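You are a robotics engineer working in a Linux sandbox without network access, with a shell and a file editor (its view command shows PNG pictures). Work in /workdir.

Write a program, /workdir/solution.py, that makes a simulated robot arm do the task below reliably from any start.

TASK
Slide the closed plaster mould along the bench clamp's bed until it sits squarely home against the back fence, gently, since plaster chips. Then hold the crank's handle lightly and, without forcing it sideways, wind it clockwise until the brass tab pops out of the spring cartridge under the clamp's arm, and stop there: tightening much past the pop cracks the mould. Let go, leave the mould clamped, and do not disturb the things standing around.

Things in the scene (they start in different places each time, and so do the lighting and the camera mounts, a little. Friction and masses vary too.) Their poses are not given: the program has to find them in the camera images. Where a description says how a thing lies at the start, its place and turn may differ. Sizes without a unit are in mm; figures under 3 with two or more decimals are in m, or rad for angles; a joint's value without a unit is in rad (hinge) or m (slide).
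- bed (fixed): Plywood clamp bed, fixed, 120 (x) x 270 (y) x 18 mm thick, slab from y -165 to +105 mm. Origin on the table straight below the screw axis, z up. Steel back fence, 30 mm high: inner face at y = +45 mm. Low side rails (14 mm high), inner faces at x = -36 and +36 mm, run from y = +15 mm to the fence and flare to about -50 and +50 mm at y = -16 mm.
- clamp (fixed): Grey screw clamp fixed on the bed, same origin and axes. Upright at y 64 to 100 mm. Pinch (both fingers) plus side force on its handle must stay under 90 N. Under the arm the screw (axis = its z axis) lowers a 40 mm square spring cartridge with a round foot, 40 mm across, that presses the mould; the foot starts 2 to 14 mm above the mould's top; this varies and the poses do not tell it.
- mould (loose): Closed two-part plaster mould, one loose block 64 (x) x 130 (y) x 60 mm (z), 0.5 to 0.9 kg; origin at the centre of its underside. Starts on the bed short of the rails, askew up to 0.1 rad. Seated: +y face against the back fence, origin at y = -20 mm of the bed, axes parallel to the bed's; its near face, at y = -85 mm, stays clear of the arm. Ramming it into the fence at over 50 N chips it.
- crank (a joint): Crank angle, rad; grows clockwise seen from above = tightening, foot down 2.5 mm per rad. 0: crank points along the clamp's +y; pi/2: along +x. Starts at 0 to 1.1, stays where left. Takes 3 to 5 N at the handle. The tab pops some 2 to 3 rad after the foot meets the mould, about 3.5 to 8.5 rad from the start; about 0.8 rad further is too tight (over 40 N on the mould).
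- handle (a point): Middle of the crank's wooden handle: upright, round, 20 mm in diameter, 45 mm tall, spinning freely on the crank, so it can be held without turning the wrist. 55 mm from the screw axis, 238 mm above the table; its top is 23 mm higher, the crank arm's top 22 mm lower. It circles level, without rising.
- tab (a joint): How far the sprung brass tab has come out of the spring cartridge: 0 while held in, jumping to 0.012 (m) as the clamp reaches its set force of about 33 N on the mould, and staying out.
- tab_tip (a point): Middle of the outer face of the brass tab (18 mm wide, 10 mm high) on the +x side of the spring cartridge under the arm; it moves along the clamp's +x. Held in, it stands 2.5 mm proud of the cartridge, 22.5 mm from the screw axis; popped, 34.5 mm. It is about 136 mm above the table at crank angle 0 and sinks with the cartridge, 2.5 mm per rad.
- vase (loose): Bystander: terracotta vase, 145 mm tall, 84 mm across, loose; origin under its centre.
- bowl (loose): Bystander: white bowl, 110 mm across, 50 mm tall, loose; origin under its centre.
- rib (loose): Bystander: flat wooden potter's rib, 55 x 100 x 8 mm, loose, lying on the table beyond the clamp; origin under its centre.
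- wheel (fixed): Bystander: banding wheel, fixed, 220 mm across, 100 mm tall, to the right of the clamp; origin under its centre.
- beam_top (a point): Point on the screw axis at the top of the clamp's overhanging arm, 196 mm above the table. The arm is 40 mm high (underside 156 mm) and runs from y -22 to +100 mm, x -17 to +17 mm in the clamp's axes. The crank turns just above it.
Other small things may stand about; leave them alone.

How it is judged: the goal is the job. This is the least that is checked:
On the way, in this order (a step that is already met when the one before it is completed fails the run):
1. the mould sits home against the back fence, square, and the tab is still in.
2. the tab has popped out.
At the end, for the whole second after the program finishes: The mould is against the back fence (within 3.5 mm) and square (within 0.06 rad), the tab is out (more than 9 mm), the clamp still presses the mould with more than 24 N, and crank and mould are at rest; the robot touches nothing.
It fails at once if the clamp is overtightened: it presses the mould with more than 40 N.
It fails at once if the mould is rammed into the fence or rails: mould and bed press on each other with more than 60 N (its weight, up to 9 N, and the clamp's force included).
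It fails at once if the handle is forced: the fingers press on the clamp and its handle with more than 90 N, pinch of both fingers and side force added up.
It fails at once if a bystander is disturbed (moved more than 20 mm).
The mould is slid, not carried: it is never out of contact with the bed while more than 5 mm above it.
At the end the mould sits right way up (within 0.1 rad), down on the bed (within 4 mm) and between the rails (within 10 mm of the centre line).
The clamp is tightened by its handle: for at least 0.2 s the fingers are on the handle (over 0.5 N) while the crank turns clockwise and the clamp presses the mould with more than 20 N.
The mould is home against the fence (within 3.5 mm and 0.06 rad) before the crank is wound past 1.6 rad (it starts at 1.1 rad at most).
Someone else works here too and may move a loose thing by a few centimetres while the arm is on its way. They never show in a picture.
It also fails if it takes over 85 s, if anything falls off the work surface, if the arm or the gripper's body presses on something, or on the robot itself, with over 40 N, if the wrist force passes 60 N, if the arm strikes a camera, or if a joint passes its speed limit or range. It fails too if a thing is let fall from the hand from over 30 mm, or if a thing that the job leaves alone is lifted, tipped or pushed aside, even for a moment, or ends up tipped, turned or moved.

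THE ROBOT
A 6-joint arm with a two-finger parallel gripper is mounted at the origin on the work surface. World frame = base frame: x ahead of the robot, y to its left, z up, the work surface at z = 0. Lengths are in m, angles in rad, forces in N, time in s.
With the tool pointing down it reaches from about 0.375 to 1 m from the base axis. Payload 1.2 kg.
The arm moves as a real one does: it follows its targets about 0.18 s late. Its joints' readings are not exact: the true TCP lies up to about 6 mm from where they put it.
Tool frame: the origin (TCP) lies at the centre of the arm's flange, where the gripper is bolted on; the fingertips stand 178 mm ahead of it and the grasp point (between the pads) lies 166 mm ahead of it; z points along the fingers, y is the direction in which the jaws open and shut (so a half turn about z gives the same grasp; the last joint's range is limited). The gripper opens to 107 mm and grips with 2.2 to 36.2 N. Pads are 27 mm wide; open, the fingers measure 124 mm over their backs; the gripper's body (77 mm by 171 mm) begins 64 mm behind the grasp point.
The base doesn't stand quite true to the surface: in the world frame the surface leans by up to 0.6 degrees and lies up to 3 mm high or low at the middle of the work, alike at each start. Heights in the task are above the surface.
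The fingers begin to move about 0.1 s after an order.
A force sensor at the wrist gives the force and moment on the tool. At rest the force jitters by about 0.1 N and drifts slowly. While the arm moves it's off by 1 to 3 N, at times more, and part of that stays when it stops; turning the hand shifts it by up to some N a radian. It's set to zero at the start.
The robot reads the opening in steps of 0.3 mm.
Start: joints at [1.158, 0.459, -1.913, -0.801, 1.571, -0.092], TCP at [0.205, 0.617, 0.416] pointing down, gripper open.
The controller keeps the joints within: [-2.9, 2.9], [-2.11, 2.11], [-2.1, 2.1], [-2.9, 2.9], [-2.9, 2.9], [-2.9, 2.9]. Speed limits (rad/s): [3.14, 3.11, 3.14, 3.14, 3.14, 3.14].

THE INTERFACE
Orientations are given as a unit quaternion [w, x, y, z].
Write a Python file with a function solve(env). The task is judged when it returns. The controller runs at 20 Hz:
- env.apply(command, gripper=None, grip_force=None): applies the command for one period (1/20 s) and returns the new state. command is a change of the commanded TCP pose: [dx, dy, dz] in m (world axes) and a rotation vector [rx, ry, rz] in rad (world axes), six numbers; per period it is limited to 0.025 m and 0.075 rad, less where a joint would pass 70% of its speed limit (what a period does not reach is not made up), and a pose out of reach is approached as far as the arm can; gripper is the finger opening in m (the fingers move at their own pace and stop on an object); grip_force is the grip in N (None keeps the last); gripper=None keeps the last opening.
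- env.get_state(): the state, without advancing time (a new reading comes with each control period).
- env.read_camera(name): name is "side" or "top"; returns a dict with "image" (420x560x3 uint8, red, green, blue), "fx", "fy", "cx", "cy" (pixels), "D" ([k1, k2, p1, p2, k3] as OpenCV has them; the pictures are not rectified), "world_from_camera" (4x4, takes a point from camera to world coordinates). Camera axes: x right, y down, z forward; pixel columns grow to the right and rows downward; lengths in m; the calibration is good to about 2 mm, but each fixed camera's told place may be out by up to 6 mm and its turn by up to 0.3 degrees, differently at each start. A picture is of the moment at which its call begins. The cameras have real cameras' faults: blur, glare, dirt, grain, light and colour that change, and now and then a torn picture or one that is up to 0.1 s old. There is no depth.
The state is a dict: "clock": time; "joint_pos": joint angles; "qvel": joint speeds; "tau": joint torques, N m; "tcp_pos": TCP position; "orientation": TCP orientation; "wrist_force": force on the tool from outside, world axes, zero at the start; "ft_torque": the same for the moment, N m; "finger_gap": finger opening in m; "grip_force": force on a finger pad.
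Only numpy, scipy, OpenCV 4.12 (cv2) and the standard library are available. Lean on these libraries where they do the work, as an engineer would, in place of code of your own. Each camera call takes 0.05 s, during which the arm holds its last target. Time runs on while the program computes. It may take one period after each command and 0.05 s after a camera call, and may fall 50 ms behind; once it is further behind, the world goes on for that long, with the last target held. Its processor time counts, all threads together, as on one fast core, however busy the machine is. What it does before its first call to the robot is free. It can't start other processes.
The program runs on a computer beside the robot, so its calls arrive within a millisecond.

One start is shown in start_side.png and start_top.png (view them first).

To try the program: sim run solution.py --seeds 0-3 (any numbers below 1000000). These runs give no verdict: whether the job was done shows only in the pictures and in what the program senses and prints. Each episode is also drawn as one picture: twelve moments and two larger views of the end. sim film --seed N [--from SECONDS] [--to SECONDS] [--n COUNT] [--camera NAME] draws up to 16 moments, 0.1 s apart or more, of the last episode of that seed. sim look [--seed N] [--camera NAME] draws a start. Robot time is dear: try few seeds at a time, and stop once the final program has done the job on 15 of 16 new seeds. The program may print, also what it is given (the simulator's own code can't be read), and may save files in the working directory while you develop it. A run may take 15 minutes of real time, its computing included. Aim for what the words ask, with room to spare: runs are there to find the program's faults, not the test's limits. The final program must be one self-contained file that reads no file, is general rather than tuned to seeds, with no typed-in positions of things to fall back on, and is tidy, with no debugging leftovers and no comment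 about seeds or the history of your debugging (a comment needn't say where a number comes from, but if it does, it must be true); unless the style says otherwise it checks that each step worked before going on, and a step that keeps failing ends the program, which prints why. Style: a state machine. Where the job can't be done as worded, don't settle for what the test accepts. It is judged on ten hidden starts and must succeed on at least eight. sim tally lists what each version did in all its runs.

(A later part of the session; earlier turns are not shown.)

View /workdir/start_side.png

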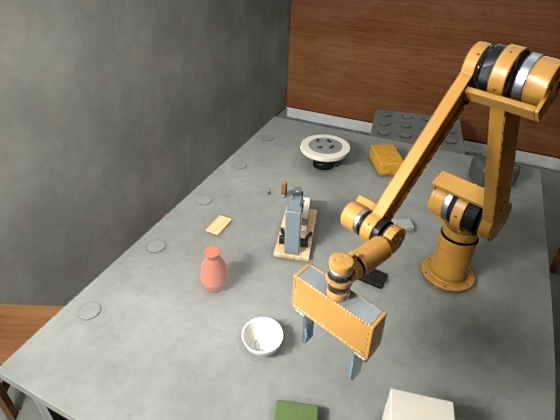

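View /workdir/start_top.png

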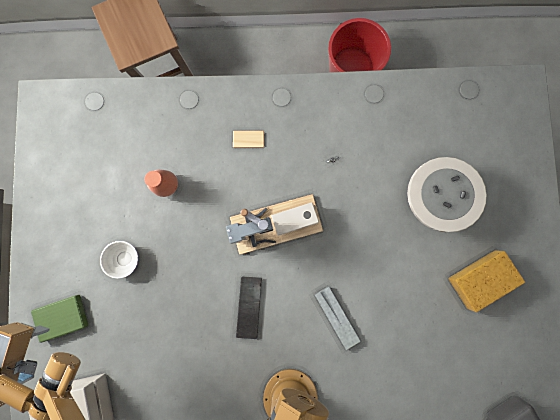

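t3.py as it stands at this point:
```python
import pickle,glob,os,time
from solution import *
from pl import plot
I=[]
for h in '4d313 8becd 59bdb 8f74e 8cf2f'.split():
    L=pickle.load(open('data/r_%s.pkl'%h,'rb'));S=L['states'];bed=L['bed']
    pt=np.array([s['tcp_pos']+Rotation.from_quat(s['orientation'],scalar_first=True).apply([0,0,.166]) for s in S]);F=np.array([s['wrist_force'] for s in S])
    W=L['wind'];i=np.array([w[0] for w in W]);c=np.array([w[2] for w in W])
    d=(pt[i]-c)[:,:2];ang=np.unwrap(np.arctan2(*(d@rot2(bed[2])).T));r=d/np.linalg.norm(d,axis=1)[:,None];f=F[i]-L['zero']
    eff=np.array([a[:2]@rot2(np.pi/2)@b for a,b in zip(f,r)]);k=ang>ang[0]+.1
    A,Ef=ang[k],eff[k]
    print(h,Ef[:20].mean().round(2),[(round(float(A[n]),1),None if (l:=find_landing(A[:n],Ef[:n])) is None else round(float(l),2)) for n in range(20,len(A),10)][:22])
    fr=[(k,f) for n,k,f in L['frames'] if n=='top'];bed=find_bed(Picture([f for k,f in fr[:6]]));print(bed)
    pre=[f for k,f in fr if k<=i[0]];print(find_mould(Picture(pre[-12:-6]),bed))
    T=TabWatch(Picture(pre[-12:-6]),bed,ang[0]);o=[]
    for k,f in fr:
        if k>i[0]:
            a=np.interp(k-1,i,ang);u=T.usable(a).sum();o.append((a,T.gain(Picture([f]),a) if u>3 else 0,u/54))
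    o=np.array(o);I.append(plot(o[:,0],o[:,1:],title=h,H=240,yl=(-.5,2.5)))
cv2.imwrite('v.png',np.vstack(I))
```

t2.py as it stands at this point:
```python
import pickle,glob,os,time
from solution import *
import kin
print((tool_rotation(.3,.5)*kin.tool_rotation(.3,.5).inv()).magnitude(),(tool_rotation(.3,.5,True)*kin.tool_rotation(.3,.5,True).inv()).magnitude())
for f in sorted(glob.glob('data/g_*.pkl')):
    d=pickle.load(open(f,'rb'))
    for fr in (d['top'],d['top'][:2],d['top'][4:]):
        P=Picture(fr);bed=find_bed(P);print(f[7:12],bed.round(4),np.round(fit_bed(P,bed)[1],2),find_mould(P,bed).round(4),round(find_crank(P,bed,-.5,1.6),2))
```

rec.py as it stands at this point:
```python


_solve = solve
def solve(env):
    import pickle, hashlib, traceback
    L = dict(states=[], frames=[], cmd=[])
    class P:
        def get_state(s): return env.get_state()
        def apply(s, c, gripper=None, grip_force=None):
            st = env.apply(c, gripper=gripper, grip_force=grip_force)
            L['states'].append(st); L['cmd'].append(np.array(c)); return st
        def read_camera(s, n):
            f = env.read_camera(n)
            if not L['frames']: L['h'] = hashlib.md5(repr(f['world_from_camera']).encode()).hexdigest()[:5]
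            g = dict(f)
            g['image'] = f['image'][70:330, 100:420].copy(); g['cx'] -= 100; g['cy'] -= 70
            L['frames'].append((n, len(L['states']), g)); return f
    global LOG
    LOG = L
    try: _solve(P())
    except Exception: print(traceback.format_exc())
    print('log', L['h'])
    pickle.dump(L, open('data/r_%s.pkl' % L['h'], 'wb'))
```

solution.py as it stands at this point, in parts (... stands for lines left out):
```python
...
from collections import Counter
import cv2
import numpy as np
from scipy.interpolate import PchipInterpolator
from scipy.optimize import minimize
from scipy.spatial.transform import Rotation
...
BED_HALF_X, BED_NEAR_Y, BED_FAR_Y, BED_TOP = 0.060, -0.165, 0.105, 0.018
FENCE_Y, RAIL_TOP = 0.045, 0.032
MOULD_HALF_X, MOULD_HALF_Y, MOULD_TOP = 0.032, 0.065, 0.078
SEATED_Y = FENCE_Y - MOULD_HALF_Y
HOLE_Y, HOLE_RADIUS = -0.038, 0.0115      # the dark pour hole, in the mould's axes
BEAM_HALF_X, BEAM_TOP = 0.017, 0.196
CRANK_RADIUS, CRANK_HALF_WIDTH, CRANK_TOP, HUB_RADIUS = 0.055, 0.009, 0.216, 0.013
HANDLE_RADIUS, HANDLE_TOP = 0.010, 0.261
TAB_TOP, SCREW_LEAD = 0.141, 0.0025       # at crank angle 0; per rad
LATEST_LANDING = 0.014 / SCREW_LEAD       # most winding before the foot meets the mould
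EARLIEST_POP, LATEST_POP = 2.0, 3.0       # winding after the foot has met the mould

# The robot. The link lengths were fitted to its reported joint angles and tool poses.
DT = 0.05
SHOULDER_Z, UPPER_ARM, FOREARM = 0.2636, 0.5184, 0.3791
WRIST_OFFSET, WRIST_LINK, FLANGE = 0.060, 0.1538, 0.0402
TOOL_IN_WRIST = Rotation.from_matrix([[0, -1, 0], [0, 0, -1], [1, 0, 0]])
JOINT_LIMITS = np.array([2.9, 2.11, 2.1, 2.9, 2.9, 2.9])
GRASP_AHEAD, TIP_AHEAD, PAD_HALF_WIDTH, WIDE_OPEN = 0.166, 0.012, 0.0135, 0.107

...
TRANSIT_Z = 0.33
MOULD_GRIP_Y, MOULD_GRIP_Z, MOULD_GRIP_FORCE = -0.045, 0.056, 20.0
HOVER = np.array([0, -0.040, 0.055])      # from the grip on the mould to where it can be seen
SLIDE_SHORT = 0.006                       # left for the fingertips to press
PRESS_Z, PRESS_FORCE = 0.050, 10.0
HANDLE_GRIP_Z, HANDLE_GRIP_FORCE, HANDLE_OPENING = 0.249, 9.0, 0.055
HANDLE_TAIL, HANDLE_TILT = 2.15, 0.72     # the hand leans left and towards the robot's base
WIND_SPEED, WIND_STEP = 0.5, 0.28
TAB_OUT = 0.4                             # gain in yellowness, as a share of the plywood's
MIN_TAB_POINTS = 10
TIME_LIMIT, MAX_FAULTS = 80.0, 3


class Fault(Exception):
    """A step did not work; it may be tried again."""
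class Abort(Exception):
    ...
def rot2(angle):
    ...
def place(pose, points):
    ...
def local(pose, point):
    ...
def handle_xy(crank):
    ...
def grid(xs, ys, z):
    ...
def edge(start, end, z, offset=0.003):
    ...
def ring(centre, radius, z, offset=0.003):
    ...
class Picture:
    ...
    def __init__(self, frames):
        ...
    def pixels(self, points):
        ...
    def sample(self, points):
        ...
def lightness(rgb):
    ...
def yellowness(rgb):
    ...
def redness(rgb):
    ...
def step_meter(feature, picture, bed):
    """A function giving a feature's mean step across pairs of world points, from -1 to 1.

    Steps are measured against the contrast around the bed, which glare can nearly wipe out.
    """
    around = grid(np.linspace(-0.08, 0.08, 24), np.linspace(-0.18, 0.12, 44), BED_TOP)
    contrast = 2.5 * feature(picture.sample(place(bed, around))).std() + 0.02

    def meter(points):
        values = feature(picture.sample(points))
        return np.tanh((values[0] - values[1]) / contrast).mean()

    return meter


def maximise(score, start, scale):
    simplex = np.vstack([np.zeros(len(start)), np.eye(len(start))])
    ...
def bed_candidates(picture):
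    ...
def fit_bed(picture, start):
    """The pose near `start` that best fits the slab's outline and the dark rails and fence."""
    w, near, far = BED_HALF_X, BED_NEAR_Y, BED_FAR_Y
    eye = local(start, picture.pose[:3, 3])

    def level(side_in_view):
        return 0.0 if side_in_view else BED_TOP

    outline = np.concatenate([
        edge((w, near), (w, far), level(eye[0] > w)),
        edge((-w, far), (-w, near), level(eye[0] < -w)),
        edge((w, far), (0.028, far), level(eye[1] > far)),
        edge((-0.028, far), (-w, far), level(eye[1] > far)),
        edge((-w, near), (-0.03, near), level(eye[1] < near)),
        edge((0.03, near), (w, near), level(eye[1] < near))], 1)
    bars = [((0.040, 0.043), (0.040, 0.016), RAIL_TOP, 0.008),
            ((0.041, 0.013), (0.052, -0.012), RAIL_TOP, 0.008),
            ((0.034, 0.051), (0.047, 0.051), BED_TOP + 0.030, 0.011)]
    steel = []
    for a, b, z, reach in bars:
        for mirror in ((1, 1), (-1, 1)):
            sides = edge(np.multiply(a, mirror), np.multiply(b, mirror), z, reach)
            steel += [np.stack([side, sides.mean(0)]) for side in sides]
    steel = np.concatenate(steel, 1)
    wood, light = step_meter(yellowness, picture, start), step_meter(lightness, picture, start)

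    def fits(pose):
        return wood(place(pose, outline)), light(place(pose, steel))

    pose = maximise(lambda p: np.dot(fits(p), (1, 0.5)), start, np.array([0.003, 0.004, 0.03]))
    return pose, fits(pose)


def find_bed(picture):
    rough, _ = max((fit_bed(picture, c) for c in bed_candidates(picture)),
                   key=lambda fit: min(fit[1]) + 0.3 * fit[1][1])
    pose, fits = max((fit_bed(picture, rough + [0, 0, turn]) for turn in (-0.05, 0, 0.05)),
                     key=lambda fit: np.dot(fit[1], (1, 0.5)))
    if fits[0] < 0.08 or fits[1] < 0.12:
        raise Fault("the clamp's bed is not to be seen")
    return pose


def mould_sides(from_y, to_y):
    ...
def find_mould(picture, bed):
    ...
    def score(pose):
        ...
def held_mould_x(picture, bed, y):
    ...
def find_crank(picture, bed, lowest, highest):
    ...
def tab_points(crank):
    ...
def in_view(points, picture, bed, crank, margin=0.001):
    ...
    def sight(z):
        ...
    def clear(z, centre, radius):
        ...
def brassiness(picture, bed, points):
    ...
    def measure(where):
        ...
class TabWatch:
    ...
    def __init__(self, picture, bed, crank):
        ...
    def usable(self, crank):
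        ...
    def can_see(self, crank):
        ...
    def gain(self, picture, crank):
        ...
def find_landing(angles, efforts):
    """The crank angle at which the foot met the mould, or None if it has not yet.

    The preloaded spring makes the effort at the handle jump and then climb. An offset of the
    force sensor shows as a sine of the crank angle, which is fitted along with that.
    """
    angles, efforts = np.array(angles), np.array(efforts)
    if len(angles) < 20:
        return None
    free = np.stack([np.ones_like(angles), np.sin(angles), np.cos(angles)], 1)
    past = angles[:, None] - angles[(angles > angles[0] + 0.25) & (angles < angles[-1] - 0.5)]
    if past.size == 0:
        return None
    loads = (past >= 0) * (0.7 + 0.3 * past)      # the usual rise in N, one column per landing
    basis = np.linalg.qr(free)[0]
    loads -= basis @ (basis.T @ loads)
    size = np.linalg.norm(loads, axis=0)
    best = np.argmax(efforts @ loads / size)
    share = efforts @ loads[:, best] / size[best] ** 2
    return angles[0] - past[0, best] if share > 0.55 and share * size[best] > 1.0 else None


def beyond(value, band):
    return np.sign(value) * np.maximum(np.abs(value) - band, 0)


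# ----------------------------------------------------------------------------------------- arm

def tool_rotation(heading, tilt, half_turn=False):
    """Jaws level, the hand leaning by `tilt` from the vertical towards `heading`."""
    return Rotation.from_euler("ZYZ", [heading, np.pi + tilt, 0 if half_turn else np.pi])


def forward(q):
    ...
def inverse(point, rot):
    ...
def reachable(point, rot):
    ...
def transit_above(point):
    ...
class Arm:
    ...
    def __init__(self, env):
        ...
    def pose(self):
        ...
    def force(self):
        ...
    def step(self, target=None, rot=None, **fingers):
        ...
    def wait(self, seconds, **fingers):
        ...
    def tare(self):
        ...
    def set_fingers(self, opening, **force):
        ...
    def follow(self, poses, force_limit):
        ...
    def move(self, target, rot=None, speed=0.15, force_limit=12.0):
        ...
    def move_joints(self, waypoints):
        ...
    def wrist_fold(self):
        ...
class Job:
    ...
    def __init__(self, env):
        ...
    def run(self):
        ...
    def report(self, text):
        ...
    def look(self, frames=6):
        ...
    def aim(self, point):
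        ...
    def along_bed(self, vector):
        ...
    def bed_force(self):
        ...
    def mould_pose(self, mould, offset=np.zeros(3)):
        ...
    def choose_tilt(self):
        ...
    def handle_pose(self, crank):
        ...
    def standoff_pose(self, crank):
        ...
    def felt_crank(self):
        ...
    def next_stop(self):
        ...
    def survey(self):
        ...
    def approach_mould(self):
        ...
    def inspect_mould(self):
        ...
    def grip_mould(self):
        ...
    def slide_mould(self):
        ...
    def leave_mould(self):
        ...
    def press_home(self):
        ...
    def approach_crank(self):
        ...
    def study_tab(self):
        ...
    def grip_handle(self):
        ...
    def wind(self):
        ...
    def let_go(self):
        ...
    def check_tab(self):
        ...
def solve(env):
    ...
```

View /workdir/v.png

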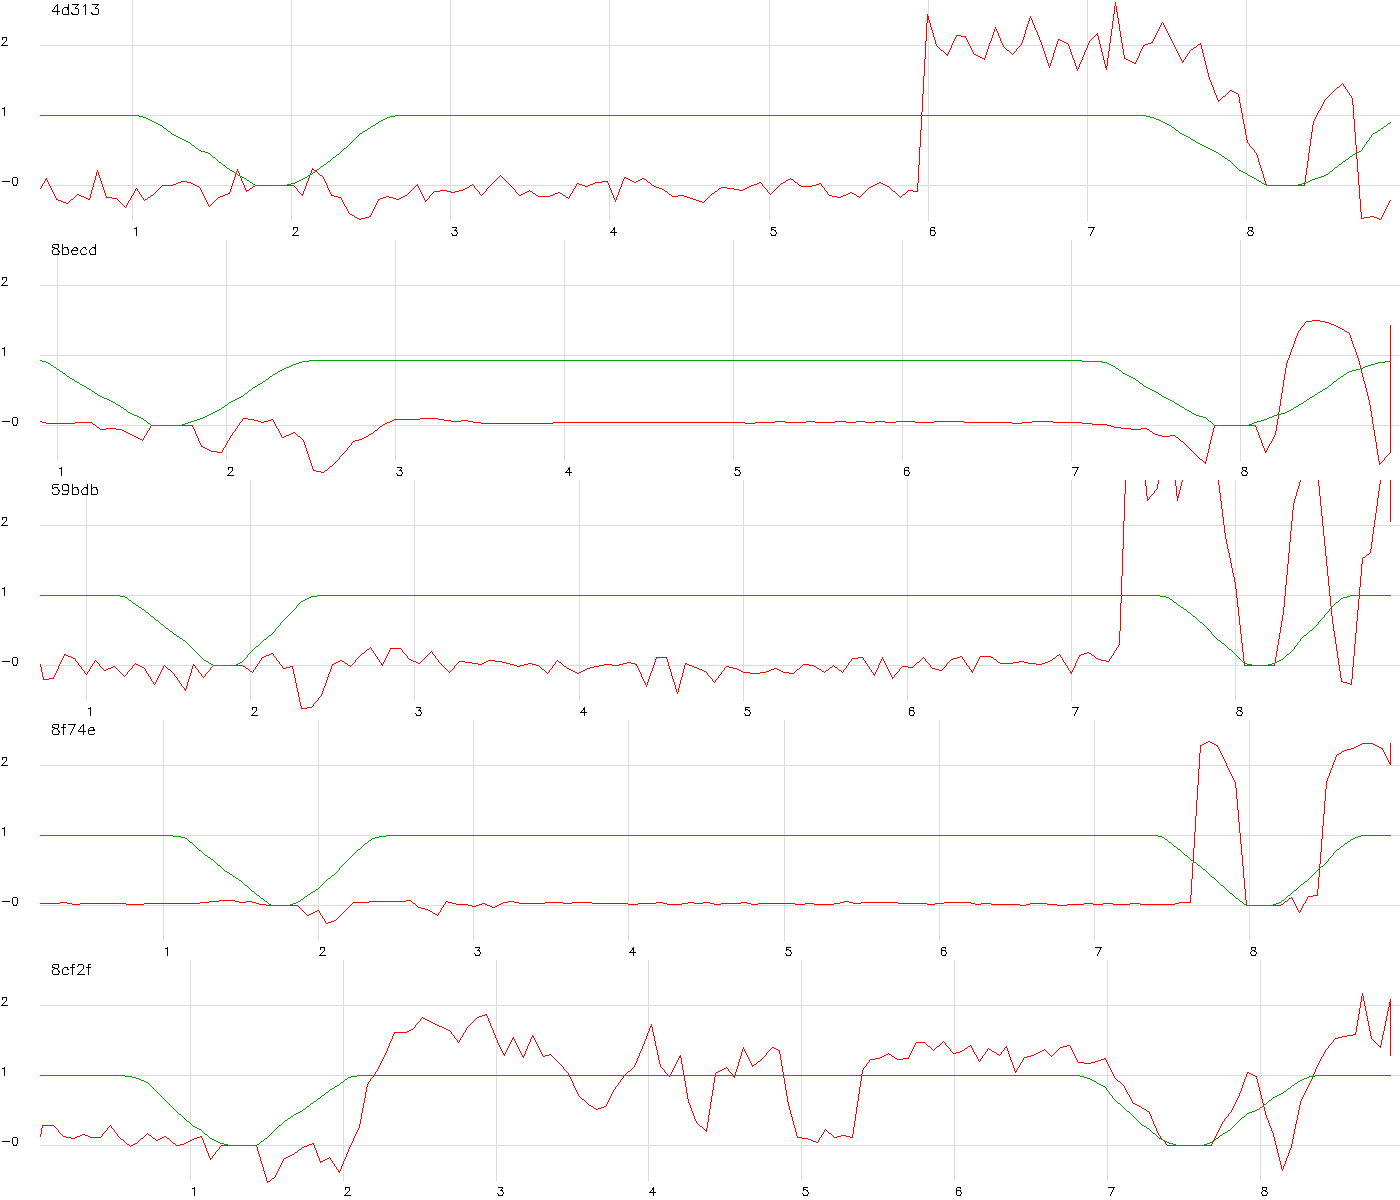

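```bash
cd /workdir; python3 - <<'E'
s=open('solution.py').read()
s=s.replace("0 if half_turn else np.pi]","np.pi if half_turn else 0]").replace("TAB_OUT = 0.4  ","TAB_OUT = 0.55 ")
a=s.index("    angles, efforts = np.array(angles), np.array(efforts)");b=s.index("def beyond")
s=s[:a]+'''    angles, efforts = np.array(angles), np.array(efforts)
    if len(angles) < 40:
        return None
    past = angles[:, None] - angles[8:]           # one column for each possible landing
    loads = (past >= 0) * (LANDING_JUMP + LANDING_SLOPE * past)
    offsets = np.linalg.qr(np.stack([np.ones_like(angles), np.sin(angles), np.cos(angles)], 1))[0]
    loads -= offsets @ (offsets.T @ loads)
    benefit = 2 * efforts @ loads - (loads ** 2).sum(0)
    best = benefit.argmax()
    near = np.abs(past[:, best]) < 0.3
    before, after = efforts[near & (past[:, best] < 0)], efforts[near & (past[:, best] >= 0)]
    if benefit[best] < 0.3 or not before.size or after.mean() - before.mean() < LANDING_JUMP / 2:
        return None
    return angles[8 + best]


'''+s[b:]
s=s.replace("\n# The robot.","LANDING_JUMP, LANDING_SLOPE = 0.7, 0.3    # measured rise in effort at the handle: N, N per rad\n\n# The robot.")
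open('solution.py','w').write(s)
E
python3 t3.py | grep None
cat > t4.py <<'E'
import pickle
from solution import *
d=pickle.load(open('data/g_59bdb.pkl','rb'));T=[]
for fr in (d['top'],d['top'][:1]):
  P=Picture(fr);R=[]
  for bed in ([ 0.4516,0.1426,-0.3833],[ 0.453,0.1415,-0.339]):
    bed=np.array(bed)
    im=cv2.resize(np.clip((P.image[:,:,::-1]-130)*2,0,255).astype(np.uint8),None,fx=7,fy=7,interpolation=cv2.INTER_CUBIC)
    u,v=P.pixels(place(bed,[[.06,.105,.018],[-.06,.105,.018],[-.06,-.165,.018],[.06,-.165,.018]])); cv2.polylines(im,[np.stack([u*7+3,v*7+3],-1).round().astype(np.int32)],True,(0,0,255),1)
    R.append(im[200*7:290*7,190*7:310*7])
  T.append(np.hstack(R))
cv2.imwrite('v.png',np.vstack(T))
E
python3 t4.py
```

View /workdir/v.png

```text
4d313 3.37 [(1.1, None), (1.4, None), (1.7, None), (2.0, None), (2.3, None), (2.6, None), (2.9, None), (3.2, 3.12), (3.5, 3.12), (3.8, 3.14), (4.1, 3.14), (4.4, 3.14), (4.7, 3.14), (5.0, 3.14), (5.3, 3.14), (5.6, 3.14), (5.9, 3.14), (6.2, 3.14), (6.5, 3.12), (6.8, 3.12), (7.1, 3.12), (7.4, 3.12)]
8becd 2.93 [(1.6, None), (1.9, None), (2.2, None), (2.5, None), (2.8, None), (3.1, None), (3.4, None), (3.7, None), (4.0, None), (4.3, None), (4.6, None), (4.9, None), (5.2, None), (5.5, 5.44), (5.8, 5.44), (6.1, 5.44), (6.4, 5.44), (6.7, 5.44), (7.0, 5.44), (7.3, 5.44), (7.6, 5.44), (7.9, 5.44)]
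59bdb 3.01 [(1.5, None), (1.8, None), (2.1, None), (2.4, None), (2.7, None), (3.0, None), (3.3, None), (3.6, None), (3.8, None), (4.1, None), (4.5, None), (4.7, 4.6), (5.1, 4.6), (5.4, 4.6), (5.6, 4.6), (6.0, 4.6), (6.3, 4.6), (6.5, 4.6), (6.8, 4.6), (7.1, 4.6), (7.4, 4.6), (7.7, 4.6)]
8f74e 3.0 [(0.9, None), (1.2, None), (1.5, None), (1.8, None), (2.1, None), (2.4, None), (2.7, None), (3.0, None), (3.3, None), (3.6, None), (3.9, None), (4.2, None), (4.5, None), (4.8, None), (5.1, 4.9), (5.4, 4.9), (5.7, 4.9), (6.0, 4.9), (6.3, 4.9), (6.6, 4.9), (6.9, 4.9), (7.2, 4.9)]
8cf2f 3.1 [(0.8, None), (1.1, None), (1.4, None), (1.7, None), (2.0, None), (2.3, None), (2.6, None), (2.9, 2.69), (3.2, 2.69), (3.5, 2.69), (3.8, 2.69), (4.1, 2.69), (4.4, 2.69), (4.7, 2.69), (5.0, 2.69), (5.3, 2.69), (5.5, 2.69), (5.8, 2.69), (6.1, 2.69), (6.4, 2.69), (6.7, 2.69), (7.0, 2.64)]
```

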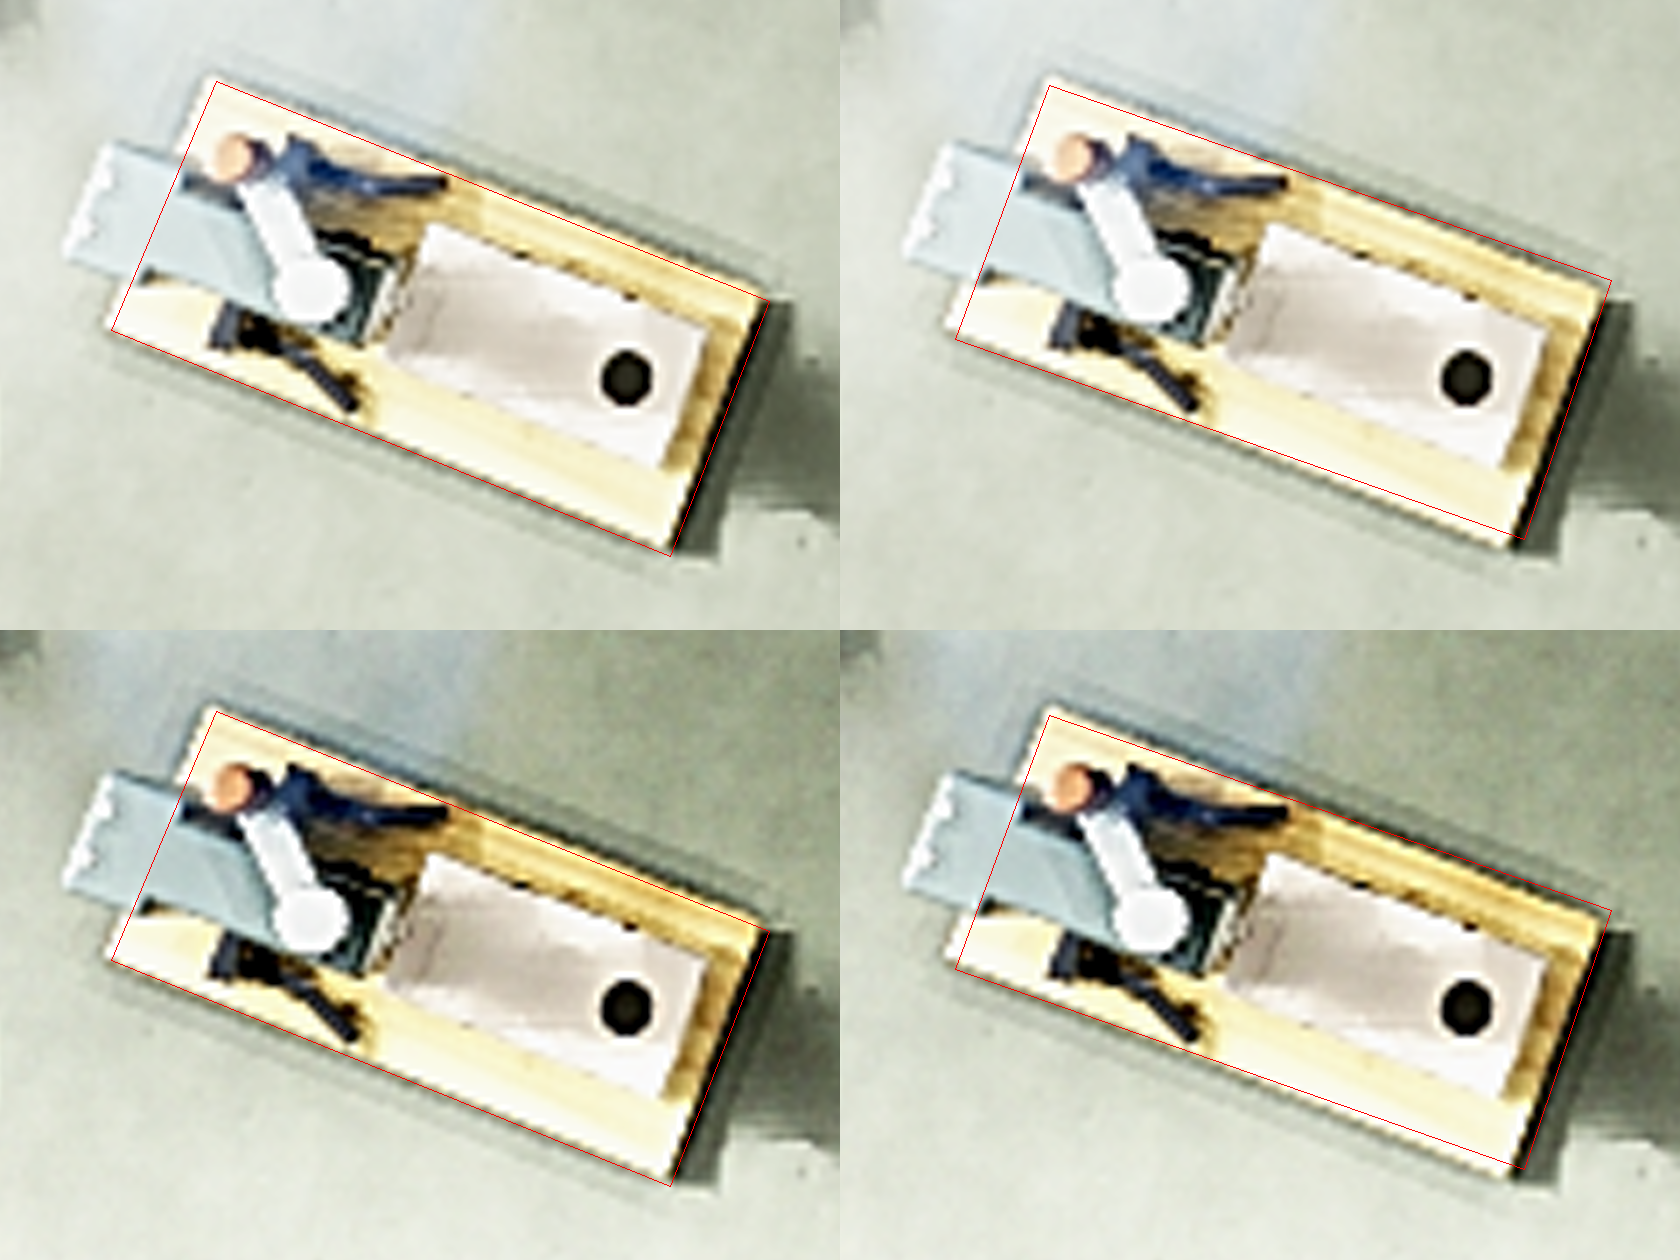

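```bash
cd /workdir; python3 - <<'E'
s=open('solution.py').read()
s=s.replace('''    def meter(points):
        values = feature(picture.sample(points))
        return np.tanh((values[0] - values[1]) / contrast).mean()
''','''    def meter(points, either_way=False):
        values = feature(picture.sample(points))
        steps = np.tanh((values[0] - values[1]) / contrast)
        return (np.abs(steps) if either_way else steps).mean()
''')
s=s.replace('''        return wood(place(pose, outline)), light(place(pose, steel))
''','''        slab = place(pose, outline)
        return wood(slab), light(place(pose, steel)), light(slab, either_way=True)
''').replace("np.dot(fits(p), (1, 0.5))","np.dot(fits(p), BED_CUES)").replace("np.dot(fit[1], (1, 0.5))","np.dot(fit[1], BED_CUES)").replace("min(fit[1]) + 0.3","min(fit[1][:2]) + 0.3")
s=s.replace("TAB_OUT =","BED_CUES = (1.0, 0.5, 0.7)                # weights: slab by colour, steel, slab by lightness\nTAB_OUT =")
open('solution.py','w').write(s)
E
python3 t2.py
cat > mc.py <<'E'
from solution import *
import solution
rng=np.random.default_rng(0)
class Env:
    def __init__(s): s.q=np.array([1.158,.459,-1.913,-.801,1.571,-.092]); s.p,s.r=forward(s.q); s.tr=[]; s.t=0
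    def get_state(s): return dict(clock=s.t,joint_pos=s.q,tcp_pos=s.p-s.r.apply([0,0,.166]),orientation=s.r.as_quat(scalar_first=True),wrist_force=np.zeros(3),finger_gap=.1)
    def apply(s,c,**k):
        assert np.linalg.norm(c[:3])<.025 and np.linalg.norm(c[3:])<.075,c
        t=s.p-s.r.apply([0,0,.166])+c[:3]; s.r=Rotation.from_rotvec(c[3:])*s.r; s.p=t+s.r.apply([0,0,.166]); s.q=inverse(s.p,s.r); s.t+=.05; s.tr.append((s.p,s.r,s.q)); return s.get_state()
body=np.array([[x,y,z] for x in(-.0385,.0385) for y in np.linspace(-.0855,.0855,7) for z in (-.064,-.11,-.166)])
fing=np.array([[x,y,z] for x in(-.0135,.0135) for y in (-.062,0,.062) for z in (.012,-.03)])
def box(p,lo,hi): return np.linalg.norm(np.maximum(np.maximum(lo-p,p-np.array(hi)),0),axis=1)
def clear(tr,bed,crank,flip=False):
    o=[9,9,9]
    for p,r,q in tr[::2]:
        P=p+r.apply(np.vstack([body,fing]));rad=np.zeros(len(P))
        if not flip or q[4]<-.9 and p[2]<.33:
            w=p-r.apply([0,0,.2062]);R4=Rotation.from_euler('ZY',[q[0],q[1]-q[2]+q[3]])
            P=np.vstack([P,w+R4.apply([[0,0,0],[0,0,-.08],[0,0,-.154],[0,-.06,-.154],[0,-.09,-.154]])]);rad=np.r_[rad,[.035]*5]
        P=np.c_[(P[:,:2]-bed[:2])@rot2(bed[2]),P[:,2]];h=handle_xy(crank)
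        o[0]=min(o[0],(np.minimum(box(P,[-.024,-.022,.08],[.024,.1,.222]),box(P,np.r_[h-.01,.2],np.r_[h+.01,.261]))-rad).min())
        o[1]=min(o[1],(P[:,2]-rad)[np.hypot(P[:,0],P[:,1]+.03)>.22].min(initial=9))
    return o[:2]
res=[];bad=0;QQ=[]
for n in range(150):
    bed=np.array([rng.uniform(.44,.61),rng.uniform(-.11,.26),rng.uniform(-.42,.42)])
    e=Env();J=Job(e);J.bed=bed;J.mould=np.array([rng.uniform(-.01,.01),rng.uniform(-.1,-.075),rng.uniform(-.1,.1)]);J.crank=rng.uniform(0,1.1)
    try: J.approach_mould()
    except (Abort,Fault) as x: print(bed.round(2),x);continue
    a=clear(e.tr,bed,J.crank,True);e.tr=[];t1=e.t
    J.arm.move(*J.mould_pose(J.mould));J.mould=np.array([0,-.026,0]);J.arm.move(*J.mould_pose(J.mould));J.arm.move(*J.mould_pose(J.mould,HOVER));b=clear(e.tr,bed,J.crank);Q=[t[2] for t in e.tr];e.tr=[];t2=e.t
    try: J.approach_crank()
    except Fault as x: print(bed.round(2),x)
    c=clear(e.tr,bed,J.crank);Q+=[t[2] for t in e.tr]
    Q+=[inverse(*f(a)) for a in np.arange(0,6.3,.3) for f in (J.handle_pose,J.standoff_pose)];Q=np.array(Q);QQ+=[Q.min(0),Q.max(0)]
    if np.any(np.abs(Q)>JOINT_LIMITS-.02) or Q[:,2].max()>-.3: print('lim',bed.round(2),Q.min(0).round(2),Q.max(0).round(2))
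    res.append(a+b+c+[J.tilt,t1,e.t-t2])
res=np.array(res);print(np.percentile(res,[0,5,50,100],axis=0).round(3));print(np.min(QQ,0),np.max(QQ,0))
E
python3 mc.py
```

```text
1.2417518519112547e-16 2.0537983116075097e-16
05a31 [0.5925 0.2299 0.3581] [0.46 0.19 0.46] [-0.0002 -0.094   0.0089] 0.33
05a31 [0.5925 0.23   0.3585] [0.46 0.19 0.46] [-0.0003 -0.094   0.0086] 0.33
05a31 [0.5925 0.2299 0.3581] [0.46 0.19 0.46] [-0.0003 -0.094   0.0074] 0.33
4d313 [ 0.5742  0.1053 -0.3312] [0.46 0.61 0.56] [-0.0031 -0.0849 -0.0664] 0.44
4d313 [ 0.5743  0.1053 -0.3311] [0.46 0.63 0.56] [-0.0032 -0.0849 -0.0672] 0.44
4d313 [ 0.5744  0.106  -0.3315] [0.44 0.6  0.56] [-0.003  -0.0857 -0.0664] 0.45
5415b [ 0.5617  0.0333 -0.1045] [0.51 0.5  0.37] [ 0.0013 -0.0932  0.0833] -0.04
5415b [ 0.5619  0.0333 -0.1065] [0.48 0.5  0.37] [ 0.0013 -0.0933  0.0864] -0.05
5415b [ 0.5616  0.0332 -0.1047] [0.51 0.49 0.37] [ 0.0015 -0.0932  0.0837] -0.04
59bdb [ 0.4528  0.1433 -0.3753] [0.16 0.46 0.43] [ 0.0059 -0.0823 -0.0025] 0.72
59bdb [ 0.4529  0.1437 -0.3736] [0.24 0.45 0.49] [ 0.0059 -0.0826 -0.0022] 0.72
59bdb [ 0.4523  0.1405 -0.3743] [0.1  0.51 0.39] [ 0.0052 -0.0795 -0.005 ] 0.68
8becd [ 0.5493 -0.0112 -0.3906] [0.43 0.35 0.53] [-0.0006 -0.0792 -0.0885] 0.92
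8becd [ 0.5492 -0.0113 -0.3904] [0.43 0.35 0.53] [-0.0005 -0.079  -0.089 ] 0.92
8becd [ 0.5493 -0.0112 -0.3906] [0.43 0.35 0.53] [-0.0006 -0.0792 -0.0884] 0.92
8cf2f [ 0.5391 -0.0868  0.2294] [0.13 0.72 0.46] [-0.0053 -0.0879 -0.1026] -0.0
8cf2f [ 0.5394 -0.0869  0.2281] [0.12 0.72 0.47] [-0.0055 -0.0876 -0.0995] -0.02
8cf2f [ 0.5394 -0.0867  0.2261] [0.09 0.73 0.48] [-0.0053 -0.0878 -0.1012] -0.02
8f74e [0.4545 0.0916 0.2305] [0.45 0.67 0.53] [-0.0054 -0.0874 -0.0495] 0.2
8f74e [0.4545 0.0916 0.2309] [0.46 0.67 0.54] [-0.0055 -0.0876 -0.05  ] 0.2
8f74e [0.4545 0.0917 0.2316] [0.45 0.67 0.53] [-0.0055 -0.0875 -0.0508] 0.2
a390e [0.4588 0.0352 0.0674] [0.51 0.54 0.33] [ 0.0026 -0.0934 -0.0028] 0.45
a390e [0.4589 0.0351 0.0678] [0.51 0.53 0.33] [ 0.0025 -0.0933 -0.0018] 0.45
a390e [0.4589 0.0352 0.0678] [0.51 0.53 0.33] [ 0.0026 -0.0934 -0.0058] 0.45
a4186 [ 0.5286  0.0579 -0.1747] [0.48 0.59 0.52] [-0.0057 -0.0787 -0.0598] 0.47
a4186 [ 0.5287  0.0578 -0.1752] [0.48 0.59 0.52] [-0.0058 -0.0786 -0.0582] 0.47
a4186 [ 0.5287  0.058  -0.1752] [0.48 0.59 0.52] [-0.0056 -0.0788 -0.0585] 0.47
b6f69 [ 0.5558 -0.022  -0.2838] [0.47 0.4  0.61] [-0.0015 -0.0793 -0.0206] 0.62
b6f69 [ 0.5557 -0.0219 -0.2825] [0.46 0.4  0.61] [-0.0017 -0.0794 -0.0226] 0.63
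b6f69 [ 0.5557 -0.0219 -0.2828] [0.47 0.4  0.61] [-0.0015 -0.0793 -0.0241] 0.63
bd12b [ 0.557   0.158  -0.3378] [0.48 0.52 0.5 ] [ 0.0041 -0.0858 -0.0019] 0.47
bd12b [ 0.557   0.1579 -0.3376] [0.47 0.53 0.49] [ 0.0041 -0.0858 -0.0019] 0.47
bd12b [ 0.5571  0.158  -0.3369] [0.49 0.53 0.5 ] [ 0.0039 -0.0859 -0.0023] 0.47
d6b1c [ 0.4645  0.1908 -0.2172] [0.51 0.54 0.47] [ 0.0034 -0.0868 -0.0458] 0.25
d6b1c [ 0.4646  0.1908 -0.2175] [0.51 0.54 0.47] [ 0.0033 -0.0869 -0.0443] 0.25
d6b1c [ 0.4645  0.1908 -0.2172] [0.51 0.54 0.47] [ 0.0034 -0.0868 -0.0454] 0.26
[ 0.6  -0.1   0.31] the mould is out of reach
[[0.046 0.147 0.017 0.12  0.042 0.196 0.1   5.1   2.95 ]
 [0.062 0.147 0.025 0.132 0.044 0.2   0.22  5.1   3.   ]
 [0.081 0.147 0.042 0.146 0.05  0.233 0.52  5.3   3.05 ]
 [0.106 0.225 0.043 0.217 0.071 0.269 0.52  6.    3.3  ]]
[-0.86379897  0.20001054 -1.99133201  1.79124569 -2.09079625 -2.6067381 ] [ 0.88179054  1.24812764 -0.7561803   2.86440919 -0.85540183 -1.07400764]
```

```bash
cd /workdir; python3 - <<'E'
s=open('solution.py').read()
s=s.replace("if fits[0] < 0.08 or fits[1] < 0.12:","if min(fits) < 0.04 or np.dot(fits, BED_CUES) < 0.45:")
open('solution.py','w').write(s)
s=open('rec.py').read()
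s=s.replace("    global LOG\n","""    _run=Job.run
    def run(j):
        try: _run(j)
        finally:
            L.update(bed=j.bed,angles=j.angles,efforts=j.efforts,landing=j.landing); print('shift',(j.shift*1e3).round(1),'tilt',j.tilt,'crank',j.crank)
    Job.run=run
    _rep=Job.report
    def rep(j,t): _rep(j,t+'   shift %s'%(j.shift*1e3).round(1))
    Job.report=rep
    global LOG
""").replace("data/r_","data/s_")
open('rec.py','w').write(s)
E
cat solution.py rec.py > dev.py; sim run dev.py --seeds 1; sim run dev.py --seeds 9
```

```text
seed 1: ran (48.48 s, 0.38 s of it while the program computed)
  peaks (forces smoothed over 0.04 s; joint_speed as a share of its limit): {'wrist_N': 11.2, 'joint_speed': 0.5}
  printed:
    [ 0.0 s] bed at [0.592 0.23  0.358], crank at 0.33 rad   shift [0. 0. 0.]
    [ 6.0 s] mould at [-0.0002 -0.094   0.0142] on the bed   shift [0. 0. 0.]
    [14.9 s] mould at [ 0.     -0.0249 -0.0438] on the bed   shift [1. 0. 0.]
    [19.5 s] mould pressed home with 11 N   shift [ 1.  -4.7  0. ]
    [20.9 s] mould at [-0.0004 -0.0199 -0.0259] on the bed   shift [ 1.  -4.7  0. ]
    [34.8 s] the foot met the mould at 2.76 rad   shift [-0.5 -1.2 -0.2]
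    [37.7 s] crank at 5.06 rad, 2.27 past the landing: tab -0.02   shift [ 1.1 -1.4 -0.2]
    [42.2 s] crank at 5.31 rad, 2.53 past the landing: tab -0.01   shift [ 0.5 -1.3 -0.2]
    [46.7 s] crank at 5.53 rad, 2.79 past the landing: tab 0.63   shift [ 0.1 -0.9 -0.2]
    [46.7 s] done: the tab is out and the mould is clamped   shift [ 0.1 -0.9 -0.2]
    shift [ 0.1 -0.9 -0.2] tilt 0.34 crank 5.545403312953798
    log 05a31
seed 1 drawn, picture: /workdir/pics/film_20_1.png
1 run
seed 9: ran (51.96 s, 0.41 s of it while the program computed)
  peaks (forces smoothed over 0.04 s; joint_speed as a share of its limit): {'wrist_N': 11.52, 'joint_speed': 0.49}
  printed:
    [ 0.0 s] bed at [ 0.539 -0.087  0.229], crank at -0.01 rad   shift [0. 0. 0.]
    [ 6.7 s] mould at [-0.0052 -0.0878 -0.0927] on the bed   shift [0. 0. 0.]
    [15.7 s] mould at [-0.0019 -0.0491 -0.149 ] on the bed   shift [-3.  0.  0.]
    [16.7 s] mould at [ 0.0026 -0.0248  0.0159] on the bed   shift [-3.  0.  0.]
    [22.0 s] mould pressed home with 11 N   shift [-3.  2.  0.]
    [23.3 s] mould at [ 0.0023 -0.0222  0.0354] on the bed   shift [-3.  2.  0.]
    [37.6 s] the foot met the mould at 2.57 rad   shift [-8.3  4.8 -0.3]
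    [40.6 s] crank at 4.83 rad, 2.23 past the landing: tab -0.03   shift [-7.   5.1 -1.1]
    [45.5 s] crank at 5.07 rad, 2.48 past the landing: tab -0.02   shift [-6.3  4.9 -1.1]
    [50.2 s] crank at 5.31 rad, 2.75 past the landing: tab 1.70   shift [-6.1  4.8 -1.1]
    [50.2 s] done: the tab is out and the mould is clamped   shift [-6.1  4.8 -1.1]
    shift [-6.1  4.8 -1.1] tilt 0.4 crank 5.319231341486997
    log 8cf2f
seed 9 drawn, picture: /workdir/pics/film_21_9.png
1 run
```

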